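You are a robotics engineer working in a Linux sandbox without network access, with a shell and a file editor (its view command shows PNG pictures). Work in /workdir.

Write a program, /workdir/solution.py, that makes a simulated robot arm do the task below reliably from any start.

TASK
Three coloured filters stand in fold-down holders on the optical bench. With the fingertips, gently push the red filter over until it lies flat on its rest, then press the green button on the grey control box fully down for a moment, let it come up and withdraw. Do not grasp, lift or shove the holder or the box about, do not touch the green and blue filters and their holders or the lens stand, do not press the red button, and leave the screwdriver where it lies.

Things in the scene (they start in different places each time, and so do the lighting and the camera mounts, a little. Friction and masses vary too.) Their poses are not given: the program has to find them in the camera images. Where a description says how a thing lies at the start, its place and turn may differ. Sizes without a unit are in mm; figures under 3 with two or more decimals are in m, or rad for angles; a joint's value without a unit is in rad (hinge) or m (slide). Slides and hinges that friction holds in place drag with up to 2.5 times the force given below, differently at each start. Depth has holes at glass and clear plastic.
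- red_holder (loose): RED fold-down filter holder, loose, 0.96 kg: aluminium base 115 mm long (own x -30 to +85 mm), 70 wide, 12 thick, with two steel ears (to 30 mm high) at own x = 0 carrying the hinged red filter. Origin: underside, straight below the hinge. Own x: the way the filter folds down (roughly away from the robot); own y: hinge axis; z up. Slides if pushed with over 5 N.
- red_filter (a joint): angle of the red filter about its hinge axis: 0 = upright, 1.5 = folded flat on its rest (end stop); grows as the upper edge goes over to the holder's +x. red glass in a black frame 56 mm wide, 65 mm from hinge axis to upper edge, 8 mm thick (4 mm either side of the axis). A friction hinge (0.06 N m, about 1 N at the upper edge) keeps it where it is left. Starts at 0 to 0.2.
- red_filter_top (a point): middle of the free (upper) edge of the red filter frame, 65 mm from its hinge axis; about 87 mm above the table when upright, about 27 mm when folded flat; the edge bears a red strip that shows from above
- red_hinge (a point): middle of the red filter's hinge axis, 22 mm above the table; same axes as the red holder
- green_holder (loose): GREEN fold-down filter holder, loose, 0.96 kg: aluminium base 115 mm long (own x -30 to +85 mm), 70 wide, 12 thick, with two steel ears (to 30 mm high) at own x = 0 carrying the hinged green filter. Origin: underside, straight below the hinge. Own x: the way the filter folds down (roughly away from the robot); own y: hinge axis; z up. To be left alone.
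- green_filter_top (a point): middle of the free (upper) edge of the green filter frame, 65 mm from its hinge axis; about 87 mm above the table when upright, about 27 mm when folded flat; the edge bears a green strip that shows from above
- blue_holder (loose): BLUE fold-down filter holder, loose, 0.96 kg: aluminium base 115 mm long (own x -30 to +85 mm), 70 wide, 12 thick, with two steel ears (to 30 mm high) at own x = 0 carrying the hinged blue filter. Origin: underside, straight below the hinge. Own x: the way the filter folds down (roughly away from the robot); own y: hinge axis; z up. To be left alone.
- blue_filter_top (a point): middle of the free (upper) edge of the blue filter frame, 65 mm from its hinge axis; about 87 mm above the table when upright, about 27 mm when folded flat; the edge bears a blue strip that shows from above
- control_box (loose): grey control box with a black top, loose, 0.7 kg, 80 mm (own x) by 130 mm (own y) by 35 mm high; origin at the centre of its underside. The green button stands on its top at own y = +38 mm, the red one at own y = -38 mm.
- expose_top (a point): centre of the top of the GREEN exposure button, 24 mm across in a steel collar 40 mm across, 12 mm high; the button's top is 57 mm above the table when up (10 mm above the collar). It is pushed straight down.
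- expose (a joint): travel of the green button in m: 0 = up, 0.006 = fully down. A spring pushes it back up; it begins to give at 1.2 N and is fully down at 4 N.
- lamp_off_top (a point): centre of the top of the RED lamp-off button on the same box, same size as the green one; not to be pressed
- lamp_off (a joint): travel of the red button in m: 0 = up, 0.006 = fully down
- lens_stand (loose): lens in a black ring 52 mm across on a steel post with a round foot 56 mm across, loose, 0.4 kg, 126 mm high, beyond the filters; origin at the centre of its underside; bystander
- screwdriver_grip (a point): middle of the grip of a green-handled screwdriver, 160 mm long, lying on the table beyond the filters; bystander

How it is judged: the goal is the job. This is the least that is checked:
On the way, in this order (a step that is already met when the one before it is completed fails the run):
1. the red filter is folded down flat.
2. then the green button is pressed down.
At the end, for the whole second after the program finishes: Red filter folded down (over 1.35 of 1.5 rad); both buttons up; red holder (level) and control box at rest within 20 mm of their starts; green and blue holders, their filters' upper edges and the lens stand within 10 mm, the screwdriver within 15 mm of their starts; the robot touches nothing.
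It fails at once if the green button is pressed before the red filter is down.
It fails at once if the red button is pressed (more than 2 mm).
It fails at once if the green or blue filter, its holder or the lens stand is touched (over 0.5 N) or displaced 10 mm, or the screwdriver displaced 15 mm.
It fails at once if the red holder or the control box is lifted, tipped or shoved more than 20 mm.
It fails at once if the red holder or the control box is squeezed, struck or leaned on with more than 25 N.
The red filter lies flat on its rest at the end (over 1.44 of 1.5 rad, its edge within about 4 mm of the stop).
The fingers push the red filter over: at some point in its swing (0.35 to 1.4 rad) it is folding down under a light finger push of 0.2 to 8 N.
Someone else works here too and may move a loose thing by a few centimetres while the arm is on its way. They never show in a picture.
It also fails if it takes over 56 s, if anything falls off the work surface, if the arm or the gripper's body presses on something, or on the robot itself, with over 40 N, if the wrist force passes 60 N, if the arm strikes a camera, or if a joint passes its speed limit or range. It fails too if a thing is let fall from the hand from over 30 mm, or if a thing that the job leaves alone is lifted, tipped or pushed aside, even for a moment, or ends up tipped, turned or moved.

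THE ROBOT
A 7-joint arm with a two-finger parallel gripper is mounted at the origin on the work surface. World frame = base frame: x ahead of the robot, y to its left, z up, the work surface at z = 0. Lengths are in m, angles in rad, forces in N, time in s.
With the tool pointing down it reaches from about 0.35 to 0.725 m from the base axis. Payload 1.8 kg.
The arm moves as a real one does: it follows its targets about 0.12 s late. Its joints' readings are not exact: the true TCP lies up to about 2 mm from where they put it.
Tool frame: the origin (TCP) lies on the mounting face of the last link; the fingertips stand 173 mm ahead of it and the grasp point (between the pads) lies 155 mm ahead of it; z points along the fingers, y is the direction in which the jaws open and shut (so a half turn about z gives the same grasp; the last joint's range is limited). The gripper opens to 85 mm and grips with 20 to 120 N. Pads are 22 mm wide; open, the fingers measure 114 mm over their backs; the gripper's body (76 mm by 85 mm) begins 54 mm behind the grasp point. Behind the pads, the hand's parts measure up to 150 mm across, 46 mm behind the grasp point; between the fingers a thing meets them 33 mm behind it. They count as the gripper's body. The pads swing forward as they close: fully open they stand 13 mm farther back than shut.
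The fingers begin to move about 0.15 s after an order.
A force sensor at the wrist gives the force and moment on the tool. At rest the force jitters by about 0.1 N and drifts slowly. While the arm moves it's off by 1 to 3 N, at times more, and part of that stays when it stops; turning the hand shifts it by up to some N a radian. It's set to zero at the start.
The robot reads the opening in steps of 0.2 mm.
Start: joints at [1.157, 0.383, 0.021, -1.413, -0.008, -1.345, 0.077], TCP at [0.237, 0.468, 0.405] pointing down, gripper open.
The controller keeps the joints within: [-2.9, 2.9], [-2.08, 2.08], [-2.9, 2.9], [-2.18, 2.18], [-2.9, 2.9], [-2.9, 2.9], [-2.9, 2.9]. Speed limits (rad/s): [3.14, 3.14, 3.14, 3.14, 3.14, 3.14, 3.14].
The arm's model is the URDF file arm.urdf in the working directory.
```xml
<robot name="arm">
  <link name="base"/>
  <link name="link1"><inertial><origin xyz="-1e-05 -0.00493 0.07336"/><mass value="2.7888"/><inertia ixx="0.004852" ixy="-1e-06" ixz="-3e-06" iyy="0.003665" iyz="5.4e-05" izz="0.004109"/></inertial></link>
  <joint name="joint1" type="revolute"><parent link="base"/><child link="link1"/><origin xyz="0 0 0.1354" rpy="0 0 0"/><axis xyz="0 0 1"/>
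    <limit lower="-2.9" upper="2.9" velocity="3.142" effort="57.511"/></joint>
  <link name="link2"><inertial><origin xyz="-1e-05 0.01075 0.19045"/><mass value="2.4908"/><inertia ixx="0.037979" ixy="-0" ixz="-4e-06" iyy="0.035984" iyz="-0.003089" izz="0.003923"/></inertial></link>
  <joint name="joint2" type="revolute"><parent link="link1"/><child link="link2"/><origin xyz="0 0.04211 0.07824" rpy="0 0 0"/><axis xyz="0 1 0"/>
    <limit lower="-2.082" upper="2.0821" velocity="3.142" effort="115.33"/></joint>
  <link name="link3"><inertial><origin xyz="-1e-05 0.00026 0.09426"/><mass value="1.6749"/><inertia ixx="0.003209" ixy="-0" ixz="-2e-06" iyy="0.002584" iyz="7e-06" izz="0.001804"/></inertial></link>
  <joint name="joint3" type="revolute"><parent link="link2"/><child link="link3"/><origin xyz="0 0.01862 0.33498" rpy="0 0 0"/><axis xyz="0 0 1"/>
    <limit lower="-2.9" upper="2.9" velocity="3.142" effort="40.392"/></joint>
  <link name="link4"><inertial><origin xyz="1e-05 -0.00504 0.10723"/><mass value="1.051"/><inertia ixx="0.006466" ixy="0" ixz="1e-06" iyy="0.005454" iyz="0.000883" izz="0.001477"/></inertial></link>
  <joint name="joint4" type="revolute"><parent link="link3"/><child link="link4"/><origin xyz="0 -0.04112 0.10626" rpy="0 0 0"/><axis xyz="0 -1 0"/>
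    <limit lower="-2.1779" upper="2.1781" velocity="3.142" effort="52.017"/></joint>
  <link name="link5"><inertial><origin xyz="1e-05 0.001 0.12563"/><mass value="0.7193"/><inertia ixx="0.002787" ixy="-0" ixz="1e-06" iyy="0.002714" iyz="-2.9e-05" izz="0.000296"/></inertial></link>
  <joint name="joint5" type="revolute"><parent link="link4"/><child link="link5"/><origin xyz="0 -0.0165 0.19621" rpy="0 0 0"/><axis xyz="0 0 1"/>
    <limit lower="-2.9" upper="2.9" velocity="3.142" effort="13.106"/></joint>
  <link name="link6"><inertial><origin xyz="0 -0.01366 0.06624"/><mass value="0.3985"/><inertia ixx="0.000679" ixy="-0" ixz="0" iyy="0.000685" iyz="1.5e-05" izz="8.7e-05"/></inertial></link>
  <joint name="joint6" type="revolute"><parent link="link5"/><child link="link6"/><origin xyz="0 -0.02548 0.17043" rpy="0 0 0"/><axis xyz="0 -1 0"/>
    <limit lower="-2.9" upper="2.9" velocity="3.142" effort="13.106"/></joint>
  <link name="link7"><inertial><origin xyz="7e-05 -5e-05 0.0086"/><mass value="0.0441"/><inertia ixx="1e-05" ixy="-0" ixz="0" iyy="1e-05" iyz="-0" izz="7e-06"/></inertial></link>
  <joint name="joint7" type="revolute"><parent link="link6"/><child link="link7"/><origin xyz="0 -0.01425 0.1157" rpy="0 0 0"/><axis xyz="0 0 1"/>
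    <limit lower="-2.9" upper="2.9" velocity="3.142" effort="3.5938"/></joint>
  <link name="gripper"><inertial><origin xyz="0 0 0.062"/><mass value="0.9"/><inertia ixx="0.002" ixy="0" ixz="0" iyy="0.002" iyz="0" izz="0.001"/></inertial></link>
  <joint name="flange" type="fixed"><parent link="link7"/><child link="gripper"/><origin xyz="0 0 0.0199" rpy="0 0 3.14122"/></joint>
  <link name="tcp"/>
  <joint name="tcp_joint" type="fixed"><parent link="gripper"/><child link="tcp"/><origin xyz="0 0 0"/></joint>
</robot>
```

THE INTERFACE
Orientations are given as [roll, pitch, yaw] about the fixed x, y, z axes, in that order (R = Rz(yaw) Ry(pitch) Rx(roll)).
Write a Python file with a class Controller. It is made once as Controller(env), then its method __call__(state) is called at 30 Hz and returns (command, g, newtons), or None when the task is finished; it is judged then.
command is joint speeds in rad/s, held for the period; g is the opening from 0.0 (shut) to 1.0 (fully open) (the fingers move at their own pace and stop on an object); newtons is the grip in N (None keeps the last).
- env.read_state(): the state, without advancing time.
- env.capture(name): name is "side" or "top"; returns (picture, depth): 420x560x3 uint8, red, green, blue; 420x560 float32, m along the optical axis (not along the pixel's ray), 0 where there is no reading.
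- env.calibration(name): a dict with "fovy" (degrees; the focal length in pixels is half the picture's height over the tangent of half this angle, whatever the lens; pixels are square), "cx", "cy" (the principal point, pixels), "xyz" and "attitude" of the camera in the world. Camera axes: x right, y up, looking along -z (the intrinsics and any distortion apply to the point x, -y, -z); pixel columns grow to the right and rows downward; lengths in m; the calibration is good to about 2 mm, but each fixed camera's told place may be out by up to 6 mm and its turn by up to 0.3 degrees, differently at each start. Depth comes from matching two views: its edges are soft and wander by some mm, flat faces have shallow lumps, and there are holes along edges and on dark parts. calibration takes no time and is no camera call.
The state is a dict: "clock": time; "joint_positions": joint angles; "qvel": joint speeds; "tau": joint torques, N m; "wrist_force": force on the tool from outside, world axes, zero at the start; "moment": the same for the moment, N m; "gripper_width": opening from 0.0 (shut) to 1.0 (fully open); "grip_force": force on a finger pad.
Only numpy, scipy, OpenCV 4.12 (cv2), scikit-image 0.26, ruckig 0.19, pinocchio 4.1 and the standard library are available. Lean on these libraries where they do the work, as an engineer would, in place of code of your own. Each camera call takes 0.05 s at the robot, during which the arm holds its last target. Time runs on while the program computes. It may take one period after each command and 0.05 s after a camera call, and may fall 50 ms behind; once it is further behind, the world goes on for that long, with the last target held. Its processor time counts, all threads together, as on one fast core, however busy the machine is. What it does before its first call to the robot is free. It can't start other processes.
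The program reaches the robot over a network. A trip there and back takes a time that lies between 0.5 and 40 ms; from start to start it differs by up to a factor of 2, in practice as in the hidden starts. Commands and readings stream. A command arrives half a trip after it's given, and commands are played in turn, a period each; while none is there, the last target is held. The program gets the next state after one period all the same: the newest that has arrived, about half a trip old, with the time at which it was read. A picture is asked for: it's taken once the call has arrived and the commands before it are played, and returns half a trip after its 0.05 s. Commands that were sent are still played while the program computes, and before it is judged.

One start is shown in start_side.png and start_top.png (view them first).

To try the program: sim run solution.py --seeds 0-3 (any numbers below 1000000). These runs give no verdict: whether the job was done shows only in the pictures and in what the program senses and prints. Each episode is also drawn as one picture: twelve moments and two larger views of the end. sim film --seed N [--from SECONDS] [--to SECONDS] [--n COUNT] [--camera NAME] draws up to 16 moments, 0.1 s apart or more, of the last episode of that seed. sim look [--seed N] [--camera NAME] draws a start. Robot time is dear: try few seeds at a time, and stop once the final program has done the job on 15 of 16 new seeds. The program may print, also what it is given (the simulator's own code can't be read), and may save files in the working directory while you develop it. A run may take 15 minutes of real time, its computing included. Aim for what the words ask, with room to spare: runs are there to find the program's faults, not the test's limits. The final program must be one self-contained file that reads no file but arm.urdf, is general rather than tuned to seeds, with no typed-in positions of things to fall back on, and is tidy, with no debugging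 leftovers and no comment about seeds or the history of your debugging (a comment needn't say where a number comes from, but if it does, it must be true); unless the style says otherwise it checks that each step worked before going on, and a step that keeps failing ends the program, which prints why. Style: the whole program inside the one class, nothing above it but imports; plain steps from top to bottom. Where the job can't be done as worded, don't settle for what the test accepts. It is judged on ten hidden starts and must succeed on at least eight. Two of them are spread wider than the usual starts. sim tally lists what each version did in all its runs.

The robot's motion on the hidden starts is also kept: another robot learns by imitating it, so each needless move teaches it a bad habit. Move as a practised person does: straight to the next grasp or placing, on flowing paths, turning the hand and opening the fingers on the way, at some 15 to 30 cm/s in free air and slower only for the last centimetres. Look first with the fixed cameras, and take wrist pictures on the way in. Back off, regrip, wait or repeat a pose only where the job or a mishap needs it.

View /workdir/start_side.png

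View /workdir/start_top.png

```bash
cd /workdir; ls -la; sim --help; sim run --help; sim look --help; sim film --help; cat arm.urdf | head -5; python -V; nproc
```

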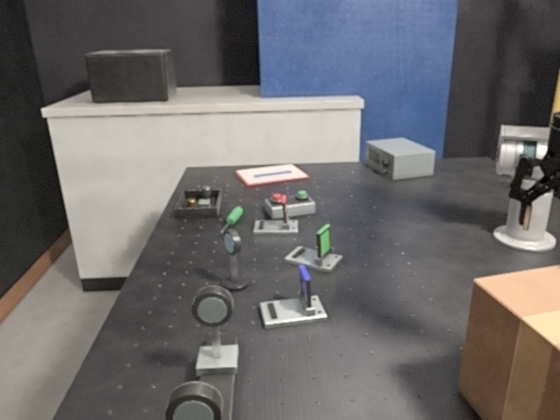

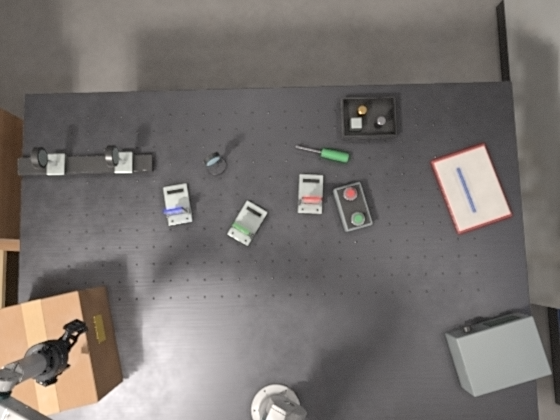

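```text
total 588
drwxr-xr-x  3 agent agent   4096 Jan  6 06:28 .
drwxr-xr-x 23 root  root    4096 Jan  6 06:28 ..
-rw-r--r--  1 agent agent   3446 Jan  1  1970 arm.urdf
drwxr-xr-x  2 agent agent   4096 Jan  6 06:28 pics
-rw-r--r--  1 agent agent 291872 Jan  1  1970 start_side.png
-rw-r--r--  1 agent agent 287155 Jan  1  1970 start_top.png
usage: sim [-h] {run,look,film,tally} ...

positional arguments:
  {run,look,film,tally}

options:
  -h, --help            show this help message and exit
usage: sim run [-h] [--seeds SEEDS] [--film] program

positional arguments:
  program

options:
  -h, --help     show this help message and exit
  --seeds SEEDS
  --film
usage: sim look [-h] [--seed SEED] [--camera CAMERA]

options:
  -h, --help       show this help message and exit
  --seed SEED
  --camera CAMERA
usage: sim film [-h] [--seed SEED] [--from START] [--to STOP] [--n N]
                [--camera CAMERA]

options:
  -h, --help       show this help message and exit
  --seed SEED
  --from START
  --to STOP
  --n N
  --camera CAMERA
<robot name="arm">
  <link name="base"/>
  <link name="link1"><inertial><origin xyz="-1e-05 -0.00493 0.07336"/><mass value="2.7888"/><inertia ixx="0.004852" ixy="-1e-06" ixz="-3e-06" iyy="0.003665" iyz="5.4e-05" izz="0.004109"/></inertial></link>
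  <joint name="joint1" type="revolute"><parent link="base"/><child link="link1"/><origin xyz="0 0 0.1354" rpy="0 0 0"/><axis xyz="0 0 1"/>
    <limit lower="-2.9" upper="2.9" velocity="3.142" effort="57.511"/></joint>
Python 3.13.15
4
```

```bash
cd /workdir; mkdir -p data; cat > grab.py <<'E'
import numpy as np, pickle, os, time
class Controller:
    def __init__(s, env):
        d={}
        for n in ("top","side"):
            d[n]=[env.capture(n) for _ in range(3)]
            d[n+"_cal"]=env.calibration(n)
        d["state"]=env.read_state()
        print(d["top_cal"],d["side_cal"],d["state"])
        k=len(os.listdir("data"))
        pickle.dump(d,open(f"data/{k}.pkl","wb"))
    def __call__(s,st): return None
E
time sim run grab.py --seeds 0-5; ls data pics
```

```text
seed 0: ran (1.67 s)
  peaks (forces smoothed over 0.04 s; joint_speed as a share of its limit): {'wrist_N': 0.06, 'joint_speed': 0.0}
  printed:
    {'fovy': 49.290708192821825, 'cx': 277.19494807335604, 'cy': 206.13718599825924, 'xyz': array([ 0.43567157, -0.03739448,  1.33041596]), 'attitude': array([ 0.1158724 , -0.00159614, -1.57813342])} {'fovy': 48.247350683160306, 'cx': 287.9496543324896, 'cy': 205.1981012772355, 'xyz': array([0.61423476, 1.03310452, 0.48438579]), 'attitude': array([ 1.20720567, -0.01880864,  3.12053566])} {'clock': 0.3667, 'joint_positions': array([ 1.15593708e+00,  3.83294895e-01,  2.57867263e-02, -1.41732514e+00,
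           -1.31389078e-03, -1.34315574e+00,  7.27484343e-02]), 'qvel': array([-0.00269613, -0.00105812, -0.00182574, -0.00022135, -0.00573415,
            0.00170722,  0.00096473]), 'tau': array([-2.67138455e-01, -2.23636290e+01, -9.03318586e-01,  7.37496641e+00,
           -4.31177012e-01, -1.17176483e-01, -2.53521591e-04]), 'wrist_force': array([-0.17184686, -0.11937262,  0.01635244]), 'moment': array([-0.00620244, -0.00154681,  0.0082195 ]), 'grip_force': 0.0, 'gripper_width': 0.9990632318501171}
seed 1: ran (1.68 s)
  peaks (forces smoothed over 0.04 s; joint_speed as a share of its limit): {'wrist_N': 0.06, 'joint_speed': 0.0}
  printed:
    {'fovy': 49.290708192821825, 'cx': 277.19494807335604, 'cy': 206.13718599825924, 'xyz': array([ 0.41816555, -0.02682193,  1.35147535]), 'attitude': array([ 0.12414815,  0.00365935, -1.59084479])} {'fovy': 48.247350683160306, 'cx': 287.9496543324896, 'cy': 205.1981012772355, 'xyz': array([0.61380145, 1.04743343, 0.49880414]), 'attitude': array([1.19793842, 0.02106288, 3.10093169])} {'clock': 0.375, 'joint_positions': array([ 1.15594854e+00,  3.83294468e-01,  2.57783758e-02, -1.41734946e+00,
           -1.36617951e-03, -1.34316604e+00,  7.27363015e-02]), 'qvel': array([-0.00155969,  0.0024332 ,  0.00110816,  0.00037213, -0.00886158,
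           -0.00383796, -0.00058557]), 'tau': array([-2.70410287e-01, -2.23650236e+01, -9.07390738e-01,  7.37654337e+00,
           -4.27731724e-01, -1.21595901e-01, -2.92522992e-03]), 'wrist_force': array([-0.17754174,  0.01500727, -0.1989412 ]), 'moment': array([ 0.00289173,  0.00609836, -0.00030526]), 'grip_force': 0.0, 'gripper_width': 0.9990632318501171}
seed 2: ran (1.65 s)
  peaks (forces smoothed over 0.04 s; joint_speed as a share of its limit): {'wrist_N': 0.06, 'joint_speed': 0.0}
  printed:
    {'fovy': 49.290708192821825, 'cx': 277.19494807335604, 'cy': 206.13718599825924, 'xyz': array([ 0.42959495, -0.00986663,  1.35678475]), 'attitude': array([ 0.12015045, -0.02418882, -1.55625802])} {'fovy': 48.247350683160306, 'cx': 287.9496543324896, 'cy': 205.1981012772355, 'xyz': array([0.6100749 , 1.05136467, 0.52056079]), 'attitude': array([ 1.18411926, -0.00389778,  3.13091163])} {'clock': 0.35, 'joint_positions': array([ 1.15594964e+00,  3.83310396e-01,  2.57901714e-02, -1.41733652e+00,
           -1.20178321e-03, -1.34317663e+00,  7.27307905e-02]), 'qvel': array([-0.00122853, -0.00305097, -0.00171065,  0.00132814, -0.00687563,
           -0.0030535 ,  0.00081741]), 'tau': array([-2.71117574e-01, -2.23649508e+01, -9.03095759e-01,  7.36640204e+00,
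           -4.36764860e-01, -1.16340047e-01,  2.47392279e-03]), 'wrist_force': array([-0.09492185, -0.30614845, -0.12799673]), 'moment': array([ 7.11091254e-06,  2.30029949e-03, -8.14288537e-03]), 'grip_force': 0.0, 'gripper_width': 0.9990632318501171}
seed 3: ran (1.67 s)
  peaks (forces smoothed over 0.04 s; joint_speed as a share of its limit): {'wrist_N': 0.06, 'joint_speed': 0.0}
  printed:
    {'fovy': 49.290708192821825, 'cx': 277.19494807335604, 'cy': 206.13718599825924, 'xyz': array([ 0.44262466, -0.02666488,  1.35769509]), 'attitude': array([ 0.09275811,  0.00674666, -1.54745527])} {'fovy': 48.247350683160306, 'cx': 287.9496543324896, 'cy': 205.1981012772355, 'xyz': array([0.59378119, 1.05695887, 0.48508134]), 'attitude': array([ 1.23211038, -0.0081441 ,  3.1196525 ])} {'clock': 0.375, 'joint_positions': array([ 1.15593463e+00,  3.83306501e-01,  2.57894031e-02, -1.41732540e+00,
           -1.35601426e-03, -1.34317553e+00,  7.27564158e-02]), 'qvel': array([ 4.83789349e-04, -6.08571699e-04, -1.37661335e-03, -2.94233702e-05,
           -1.00033969e-02, -7.30570611e-04,  2.15715539e-03]), 'tau': array([-2.72333801e-01, -2.23642483e+01, -9.08760539e-01,  7.37613739e+00,
           -4.40292657e-01, -1.26292188e-01, -4.79446951e-04]), 'wrist_force': array([-0.06028104, -0.10775665, -0.19726698]), 'moment': array([-0.00518551,  0.00199013,  0.00146365]), 'grip_force': 0.0, 'gripper_width': 0.9990632318501171}
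seed 4: ran (1.68 s)
  peaks (forces smoothed over 0.04 s; joint_speed as a share of its limit): {'wrist_N': 0.06, 'joint_speed': 0.0}
  printed:
    {'fovy': 49.290708192821825, 'cx': 277.19494807335604, 'cy': 206.13718599825924, 'xyz': array([ 0.41922162, -0.03992484,  1.35486422]), 'attitude': array([ 0.12675869,  0.01285129, -1.55882216])} {'fovy': 48.247350683160306, 'cx': 287.9496543324896, 'cy': 205.1981012772355, 'xyz': array([0.62943465, 1.0202903 , 0.51334694]), 'attitude': array([ 1.19006402, -0.00641084,  3.07963534])} {'clock': 0.375, 'joint_positions': array([ 1.15596508e+00,  3.83288513e-01,  2.57701716e-02, -1.41730963e+00,
           -1.36640531e-03, -1.34317944e+00,  7.27270549e-02]), 'qvel': array([-0.0006046 , -0.00152452,  0.00122026, -0.0013021 , -0.00605283,
           -0.00053241,  0.00080771]), 'tau': array([-2.67810658e-01, -2.23625958e+01, -9.06787220e-01,  7.36769342e+00,
           -4.34896577e-01, -1.24450792e-01, -4.21750583e-03]), 'wrist_force': array([-0.02853613, -0.0324526 ,  0.01361348]), 'moment': array([-0.00654736, -0.01027278, -0.00102264]), 'grip_force': 0.0, 'gripper_width': 0.9990632318501171}
seed 5: ran (1.66 s)
  peaks (forces smoothed over 0.04 s; joint_speed as a share of its limit): {'wrist_N': 0.06, 'joint_speed': 0.0}
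  printed:
    {'fovy': 49.290708192821825, 'cx': 277.19494807335604, 'cy': 206.13718599825924, 'xyz': array([ 0.42811884, -0.01497884,  1.34253707]), 'attitude': array([ 0.11191362, -0.01532359, -1.58695536])} {'fovy': 48.247350683160306, 'cx': 287.9496543324896, 'cy': 205.1981012772355, 'xyz': array([0.59682658, 1.04412243, 0.50424921]), 'attitude': array([1.21273675, 0.0253632 , 3.11074174])} {'clock': 0.3583, 'joint_positions': array([ 1.15595359e+00,  3.83308007e-01,  2.57974698e-02, -1.41730808e+00,
           -1.26004164e-03, -1.34313762e+00,  7.27416833e-02]), 'qvel': array([-4.48643362e-04, -7.06988793e-05, -3.29292094e-03, -9.73396033e-04,
           -5.59414445e-03,  1.36788726e-03, -1.13895865e-03]), 'tau': array([-2.72331039e-01, -2.23603666e+01, -9.01317557e-01,  7.37143833e+00,
           -4.26385425e-01, -1.22771553e-01,  6.61429608e-03]), 'wrist_force': array([-0.22923263,  0.02786039,  0.26152602]), 'moment': array([-0.01782988, -0.00082289,  0.00297226]), 'grip_force': 0.0, 'gripper_width': 0.9990632318501171}
6 run
data:
0.pkl
1.pkl
2.pkl
3.pkl
4.pkl
5.pkl

pics:

real	0m19.096s
user	0m0.029s
sys	0m0.008s
```

```bash
cd /workdir; cat > view.py <<'E'
import numpy as np,pickle,cv2
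from scipy.spatial.transform import Rotation as Ro
def cloud(dep,c):
    f=210/np.tan(np.radians(c['fovy'])/2)
    v,u=np.mgrid[:420,:560]
    p=np.stack([(u-c['cx'])/f,-(v-c['cy'])/f,-np.ones(u.shape)],-1)*dep[...,None]
    return p@Ro.from_euler('xyz',c['attitude']).as_matrix().T+c['xyz']
if __name__=="__main__":
  for name,(a,b,c_,d_) in (("top",(110,290,130,430)),("side",(160,340,130,430))):
    rows=[]
    for k in range(6):
        d=pickle.load(open(f"data/{k}.pkl","rb"))
        im,dep=d[name][0]
        P=cloud(dep,d[name+"_cal"])
        h=cv2.applyColorMap(np.clip((P[...,2]+.02)/.12*255,0,255).astype(np.uint8),cv2.COLORMAP_TURBO); h[dep==0]=0
        rows.append(cv2.resize(np.hstack([im[a:b,c_:d_,::-1],h[a:b,c_:d_]]),None,fx=3,fy=3,interpolation=cv2.INTER_NEAREST))
    cv2.imwrite(f"{name}_a.png",np.vstack(rows[:3]));cv2.imwrite(f"{name}_b.png",np.vstack(rows[3:]))
E
python view.py
```

View /workdir/top_a.png

View /workdir/top_b.png

View /workdir/side_a.png

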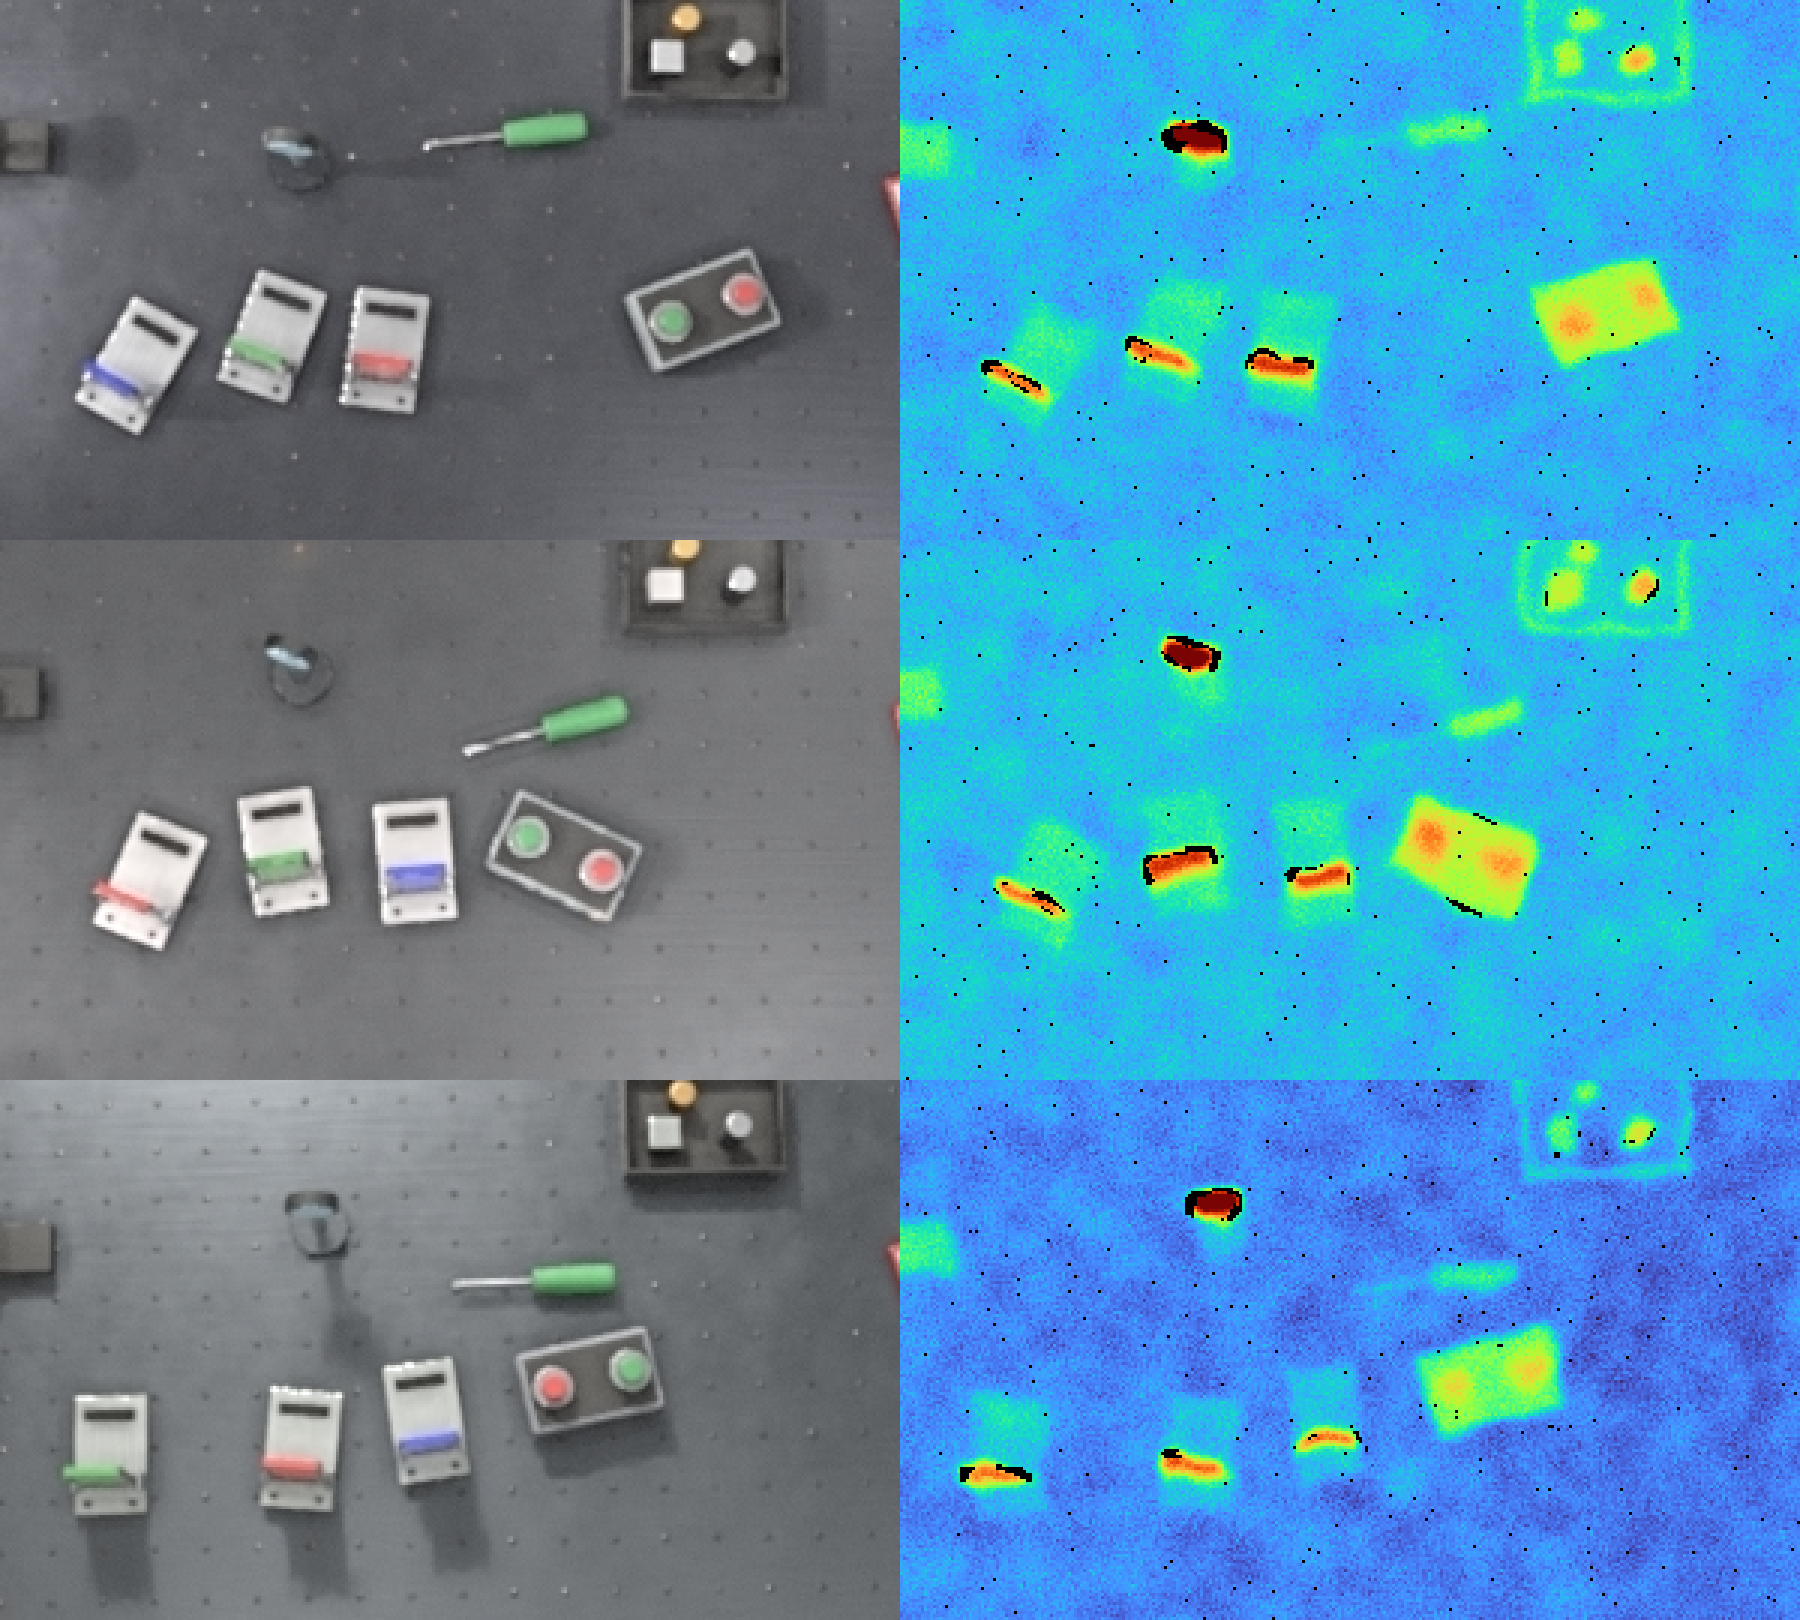

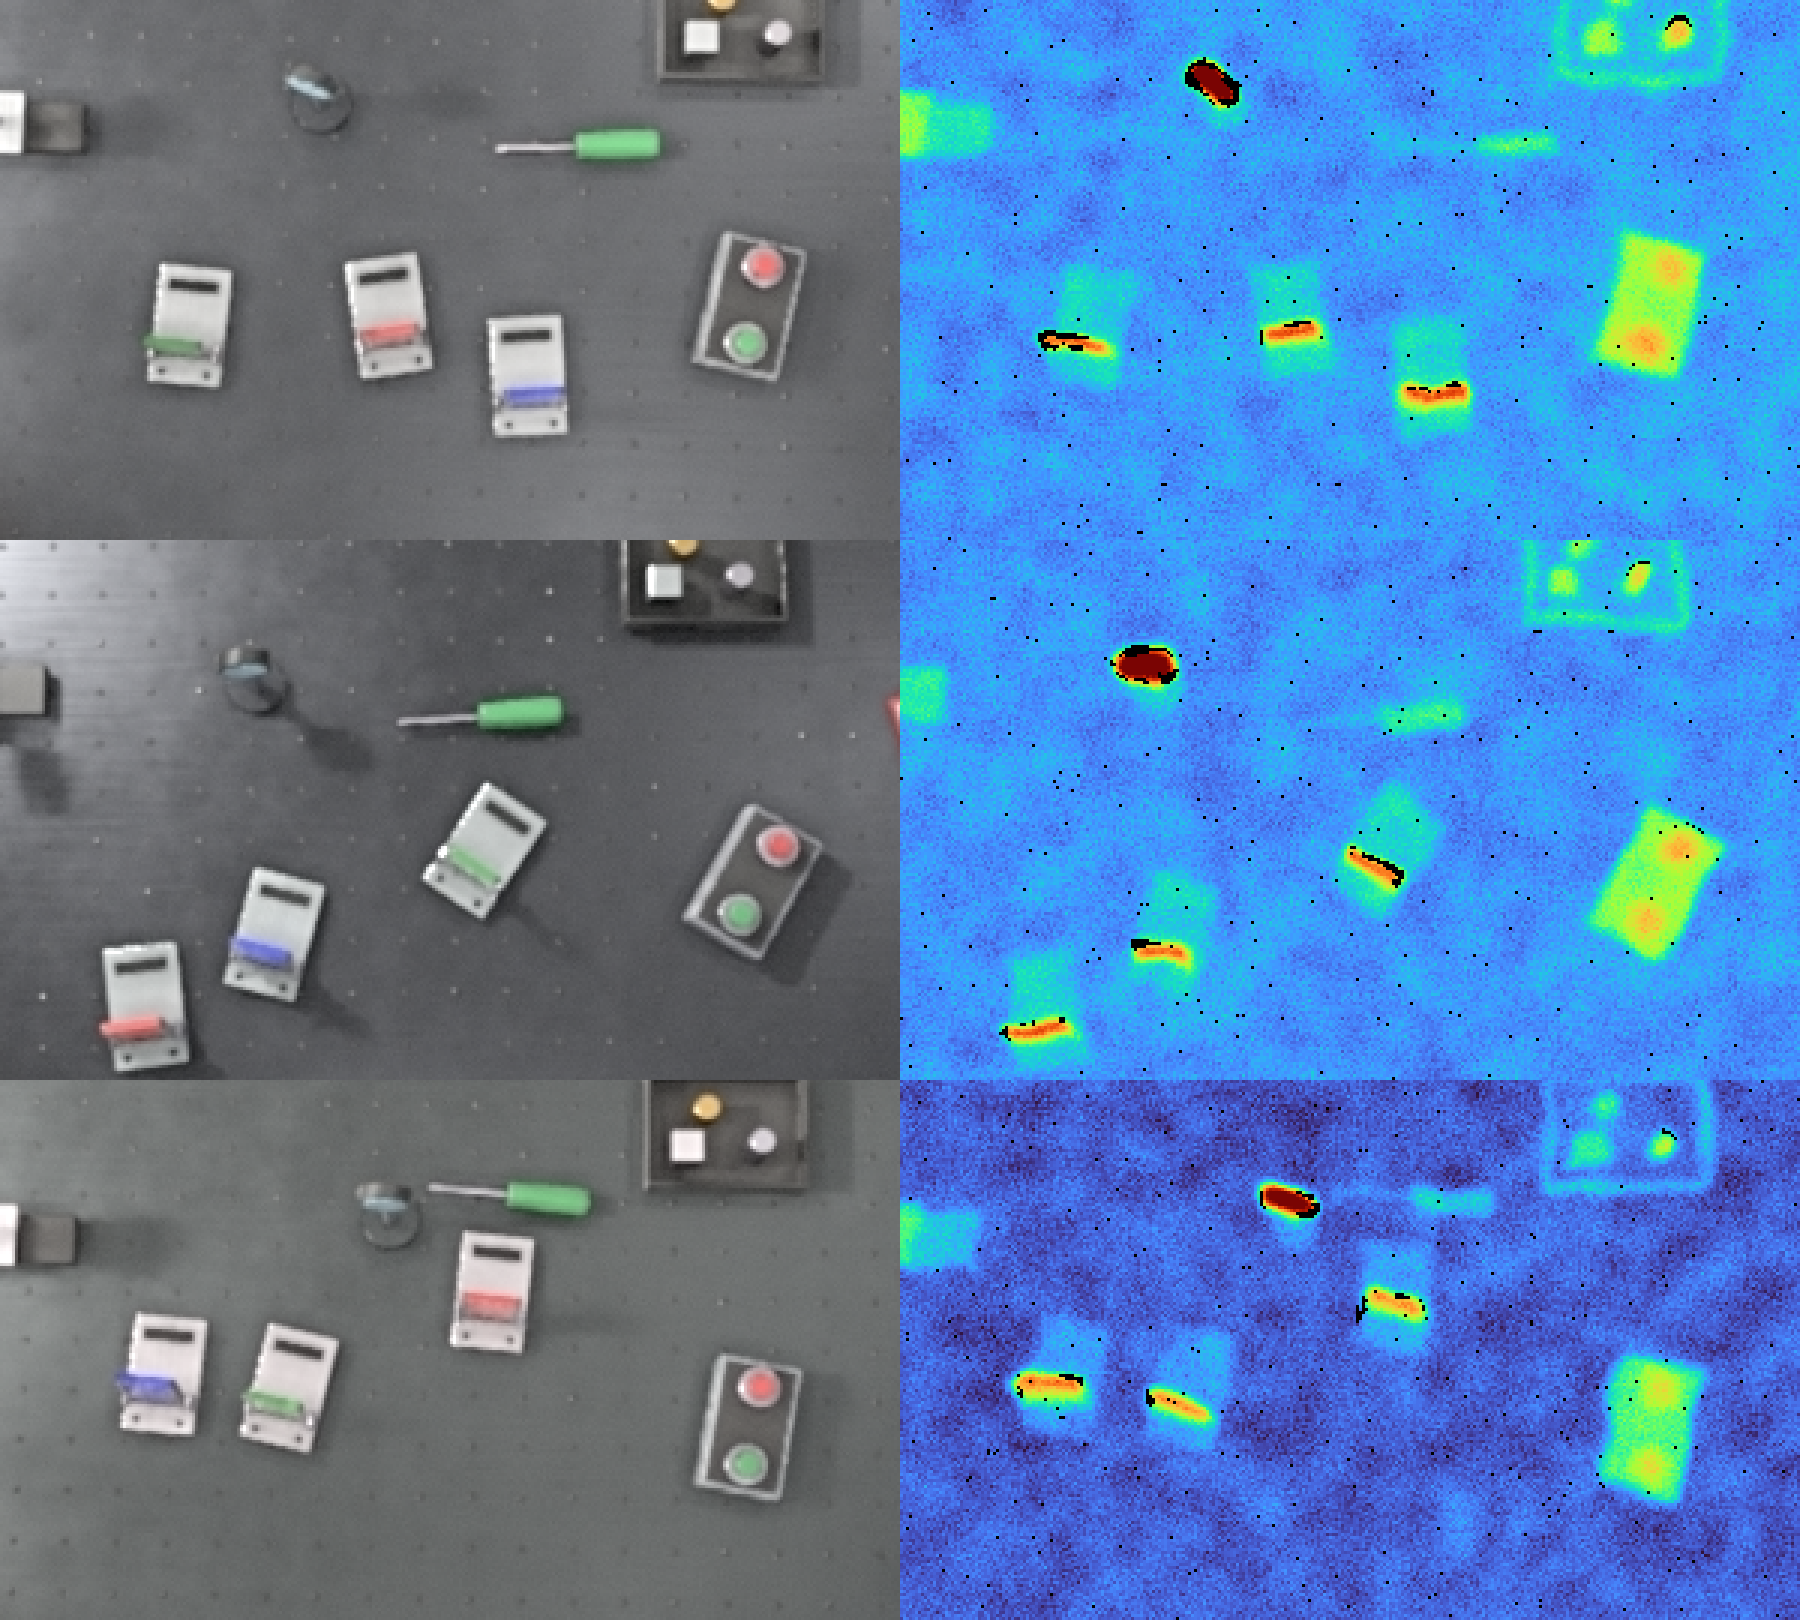

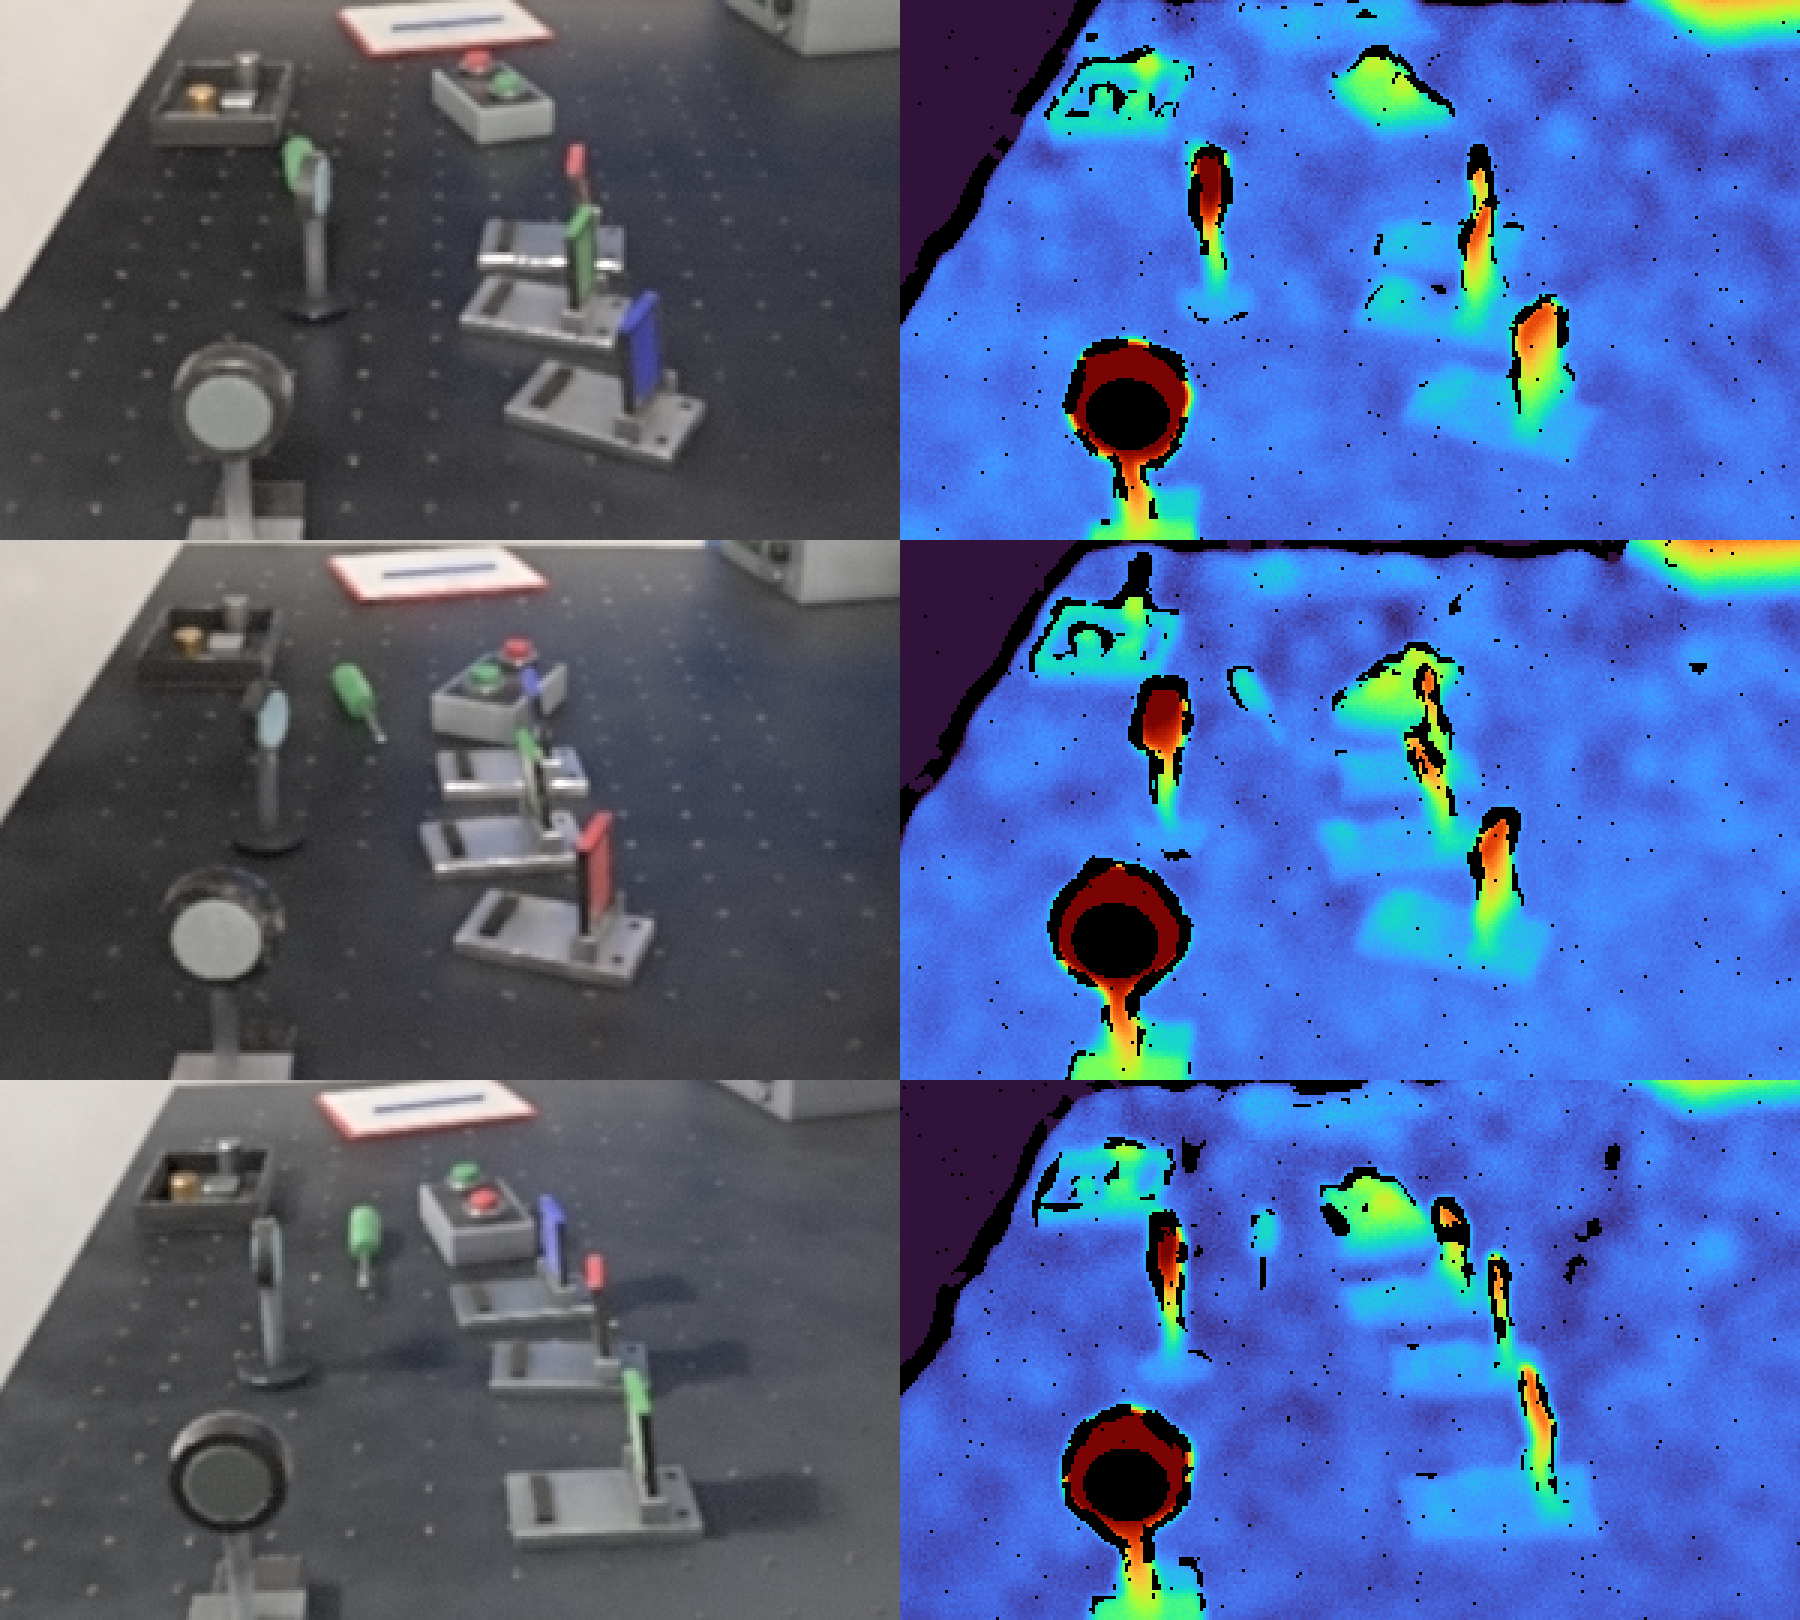

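```bash
cd /workdir; cat > rect.py <<'E'
import numpy as np,pickle,cv2
from view import *
def proj(P,c):
    f=210/np.tan(np.radians(c['fovy'])/2)
    p=(P-c['xyz'])@Ro.from_euler('xyz',c['attitude']).as_matrix()
    return np.stack([c['cx']+f*p[...,0]/-p[...,2],c['cy']-f*p[...,1]/-p[...,2]],-1)
def rect(im,c,z=0,x=(-.1,.95),y=(-.7,.7),s=.001):
    X,Y=np.meshgrid(np.arange(x[1],x[0],-s),np.arange(y[1],y[0],-s),indexing='ij')
    uv=proj(np.stack([X,Y,X*0+z],-1),c).astype(np.float32)
    return cv2.remap(im,uv,None,cv2.INTER_CUBIC)
if __name__=="__main__":
  for k in range(6):
    d=pickle.load(open(f"data/{k}.pkl","rb"))
    for n in("top","side"):
        im=np.mean([a[0] for a in d[n]],0).astype(np.float32)
        r=rect(im,d[n+'_cal'])
        if k==0: cv2.imwrite(f"r_{n}.png",r[...,::-1]*1.3)
        g=r.mean(-1); h=np.abs(g-cv2.medianBlur(g.astype(np.uint8),21)); h[cv2.dilate((h>45).astype('u1'),np.ones((25,25)))>0]=0
        h=h**2
        out=[]
        for ys in((400,700),(700,1000)):
            sub=h[150:650,ys[0]:ys[1]]
            xs=.95-np.arange(150,650)*.001; yy=.7-np.arange(*ys)*.001
            out.append([round(np.angle((sub.sum(1)*np.exp(2j*np.pi*xs/.05)).sum())/2/np.pi*50,1),round(np.angle((sub.sum(0)*np.exp(2j*np.pi*yy/.05)).sum())/2/np.pi*50,1)])
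        P=cloud(d[n][0][1],d[n+'_cal']); m=(abs(P[...,2])<.03)&(abs(P[...,1])<.4)&(P[...,0]>.2)&(P[...,0]<.8)
        print(k,n,np.array(out).ravel(),np.median(P[m][:,2]).round(4), np.abs(d[n][0][1]-d[n][1][1])[m].mean(), np.abs(d[n][0][0]*1.-d[n][1][0])[m].mean())
E
python rect.py
```

View /workdir/r_top.png

```text
0 top [  0.2 -14.8 -16.2  12.6] 0.0083 0.00883704 1.8160654323072016
0 side [-19.8  12.  -19.6  13.8] -0.0033 0.019826667 2.328337386648568
1 top [ 22.   11.  -22.1  -3.9] 0.0106 0.009228892 1.5234944224476143
1 side [21.3  5.2 15.6  9.1] -0.0016 0.018887445 2.23610565501244
2 top [14.4 10.1 16.   8.8] 0.0003 0.00964716 1.5591295354864434
2 side [23.2 -0.2 16.  -0.7] -0.0056 0.020908814 1.9461533373023747
3 top [-23.6  -6.1 -17.8  -5. ] 0.0044 0.008458725 1.6480820892235875
3 side [21.4 -6.7 17.8 -9.2] 0.0021 0.01619701 2.63823649396818
4 top [ 11.7  -2.2 -22.8  -0.7] 0.0034 0.009174412 1.805799934832193
4 side [21.5  1.8 21.3  1. ] -0.0007 0.018157244 2.2659364874833097
5 top [18.8  0.8  7.7 -3.6] -0.006 0.009700785 1.6677130016577475
5 side [20.3  2.8 22.6 -1.5] -0.003 0.017513318 2.1833225430532175
[ WARN:0@1.896] global loadsave.cpp:1063 imwrite_ Unsupported depth image for selected encoder is fallbacked to CV_8U.
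```

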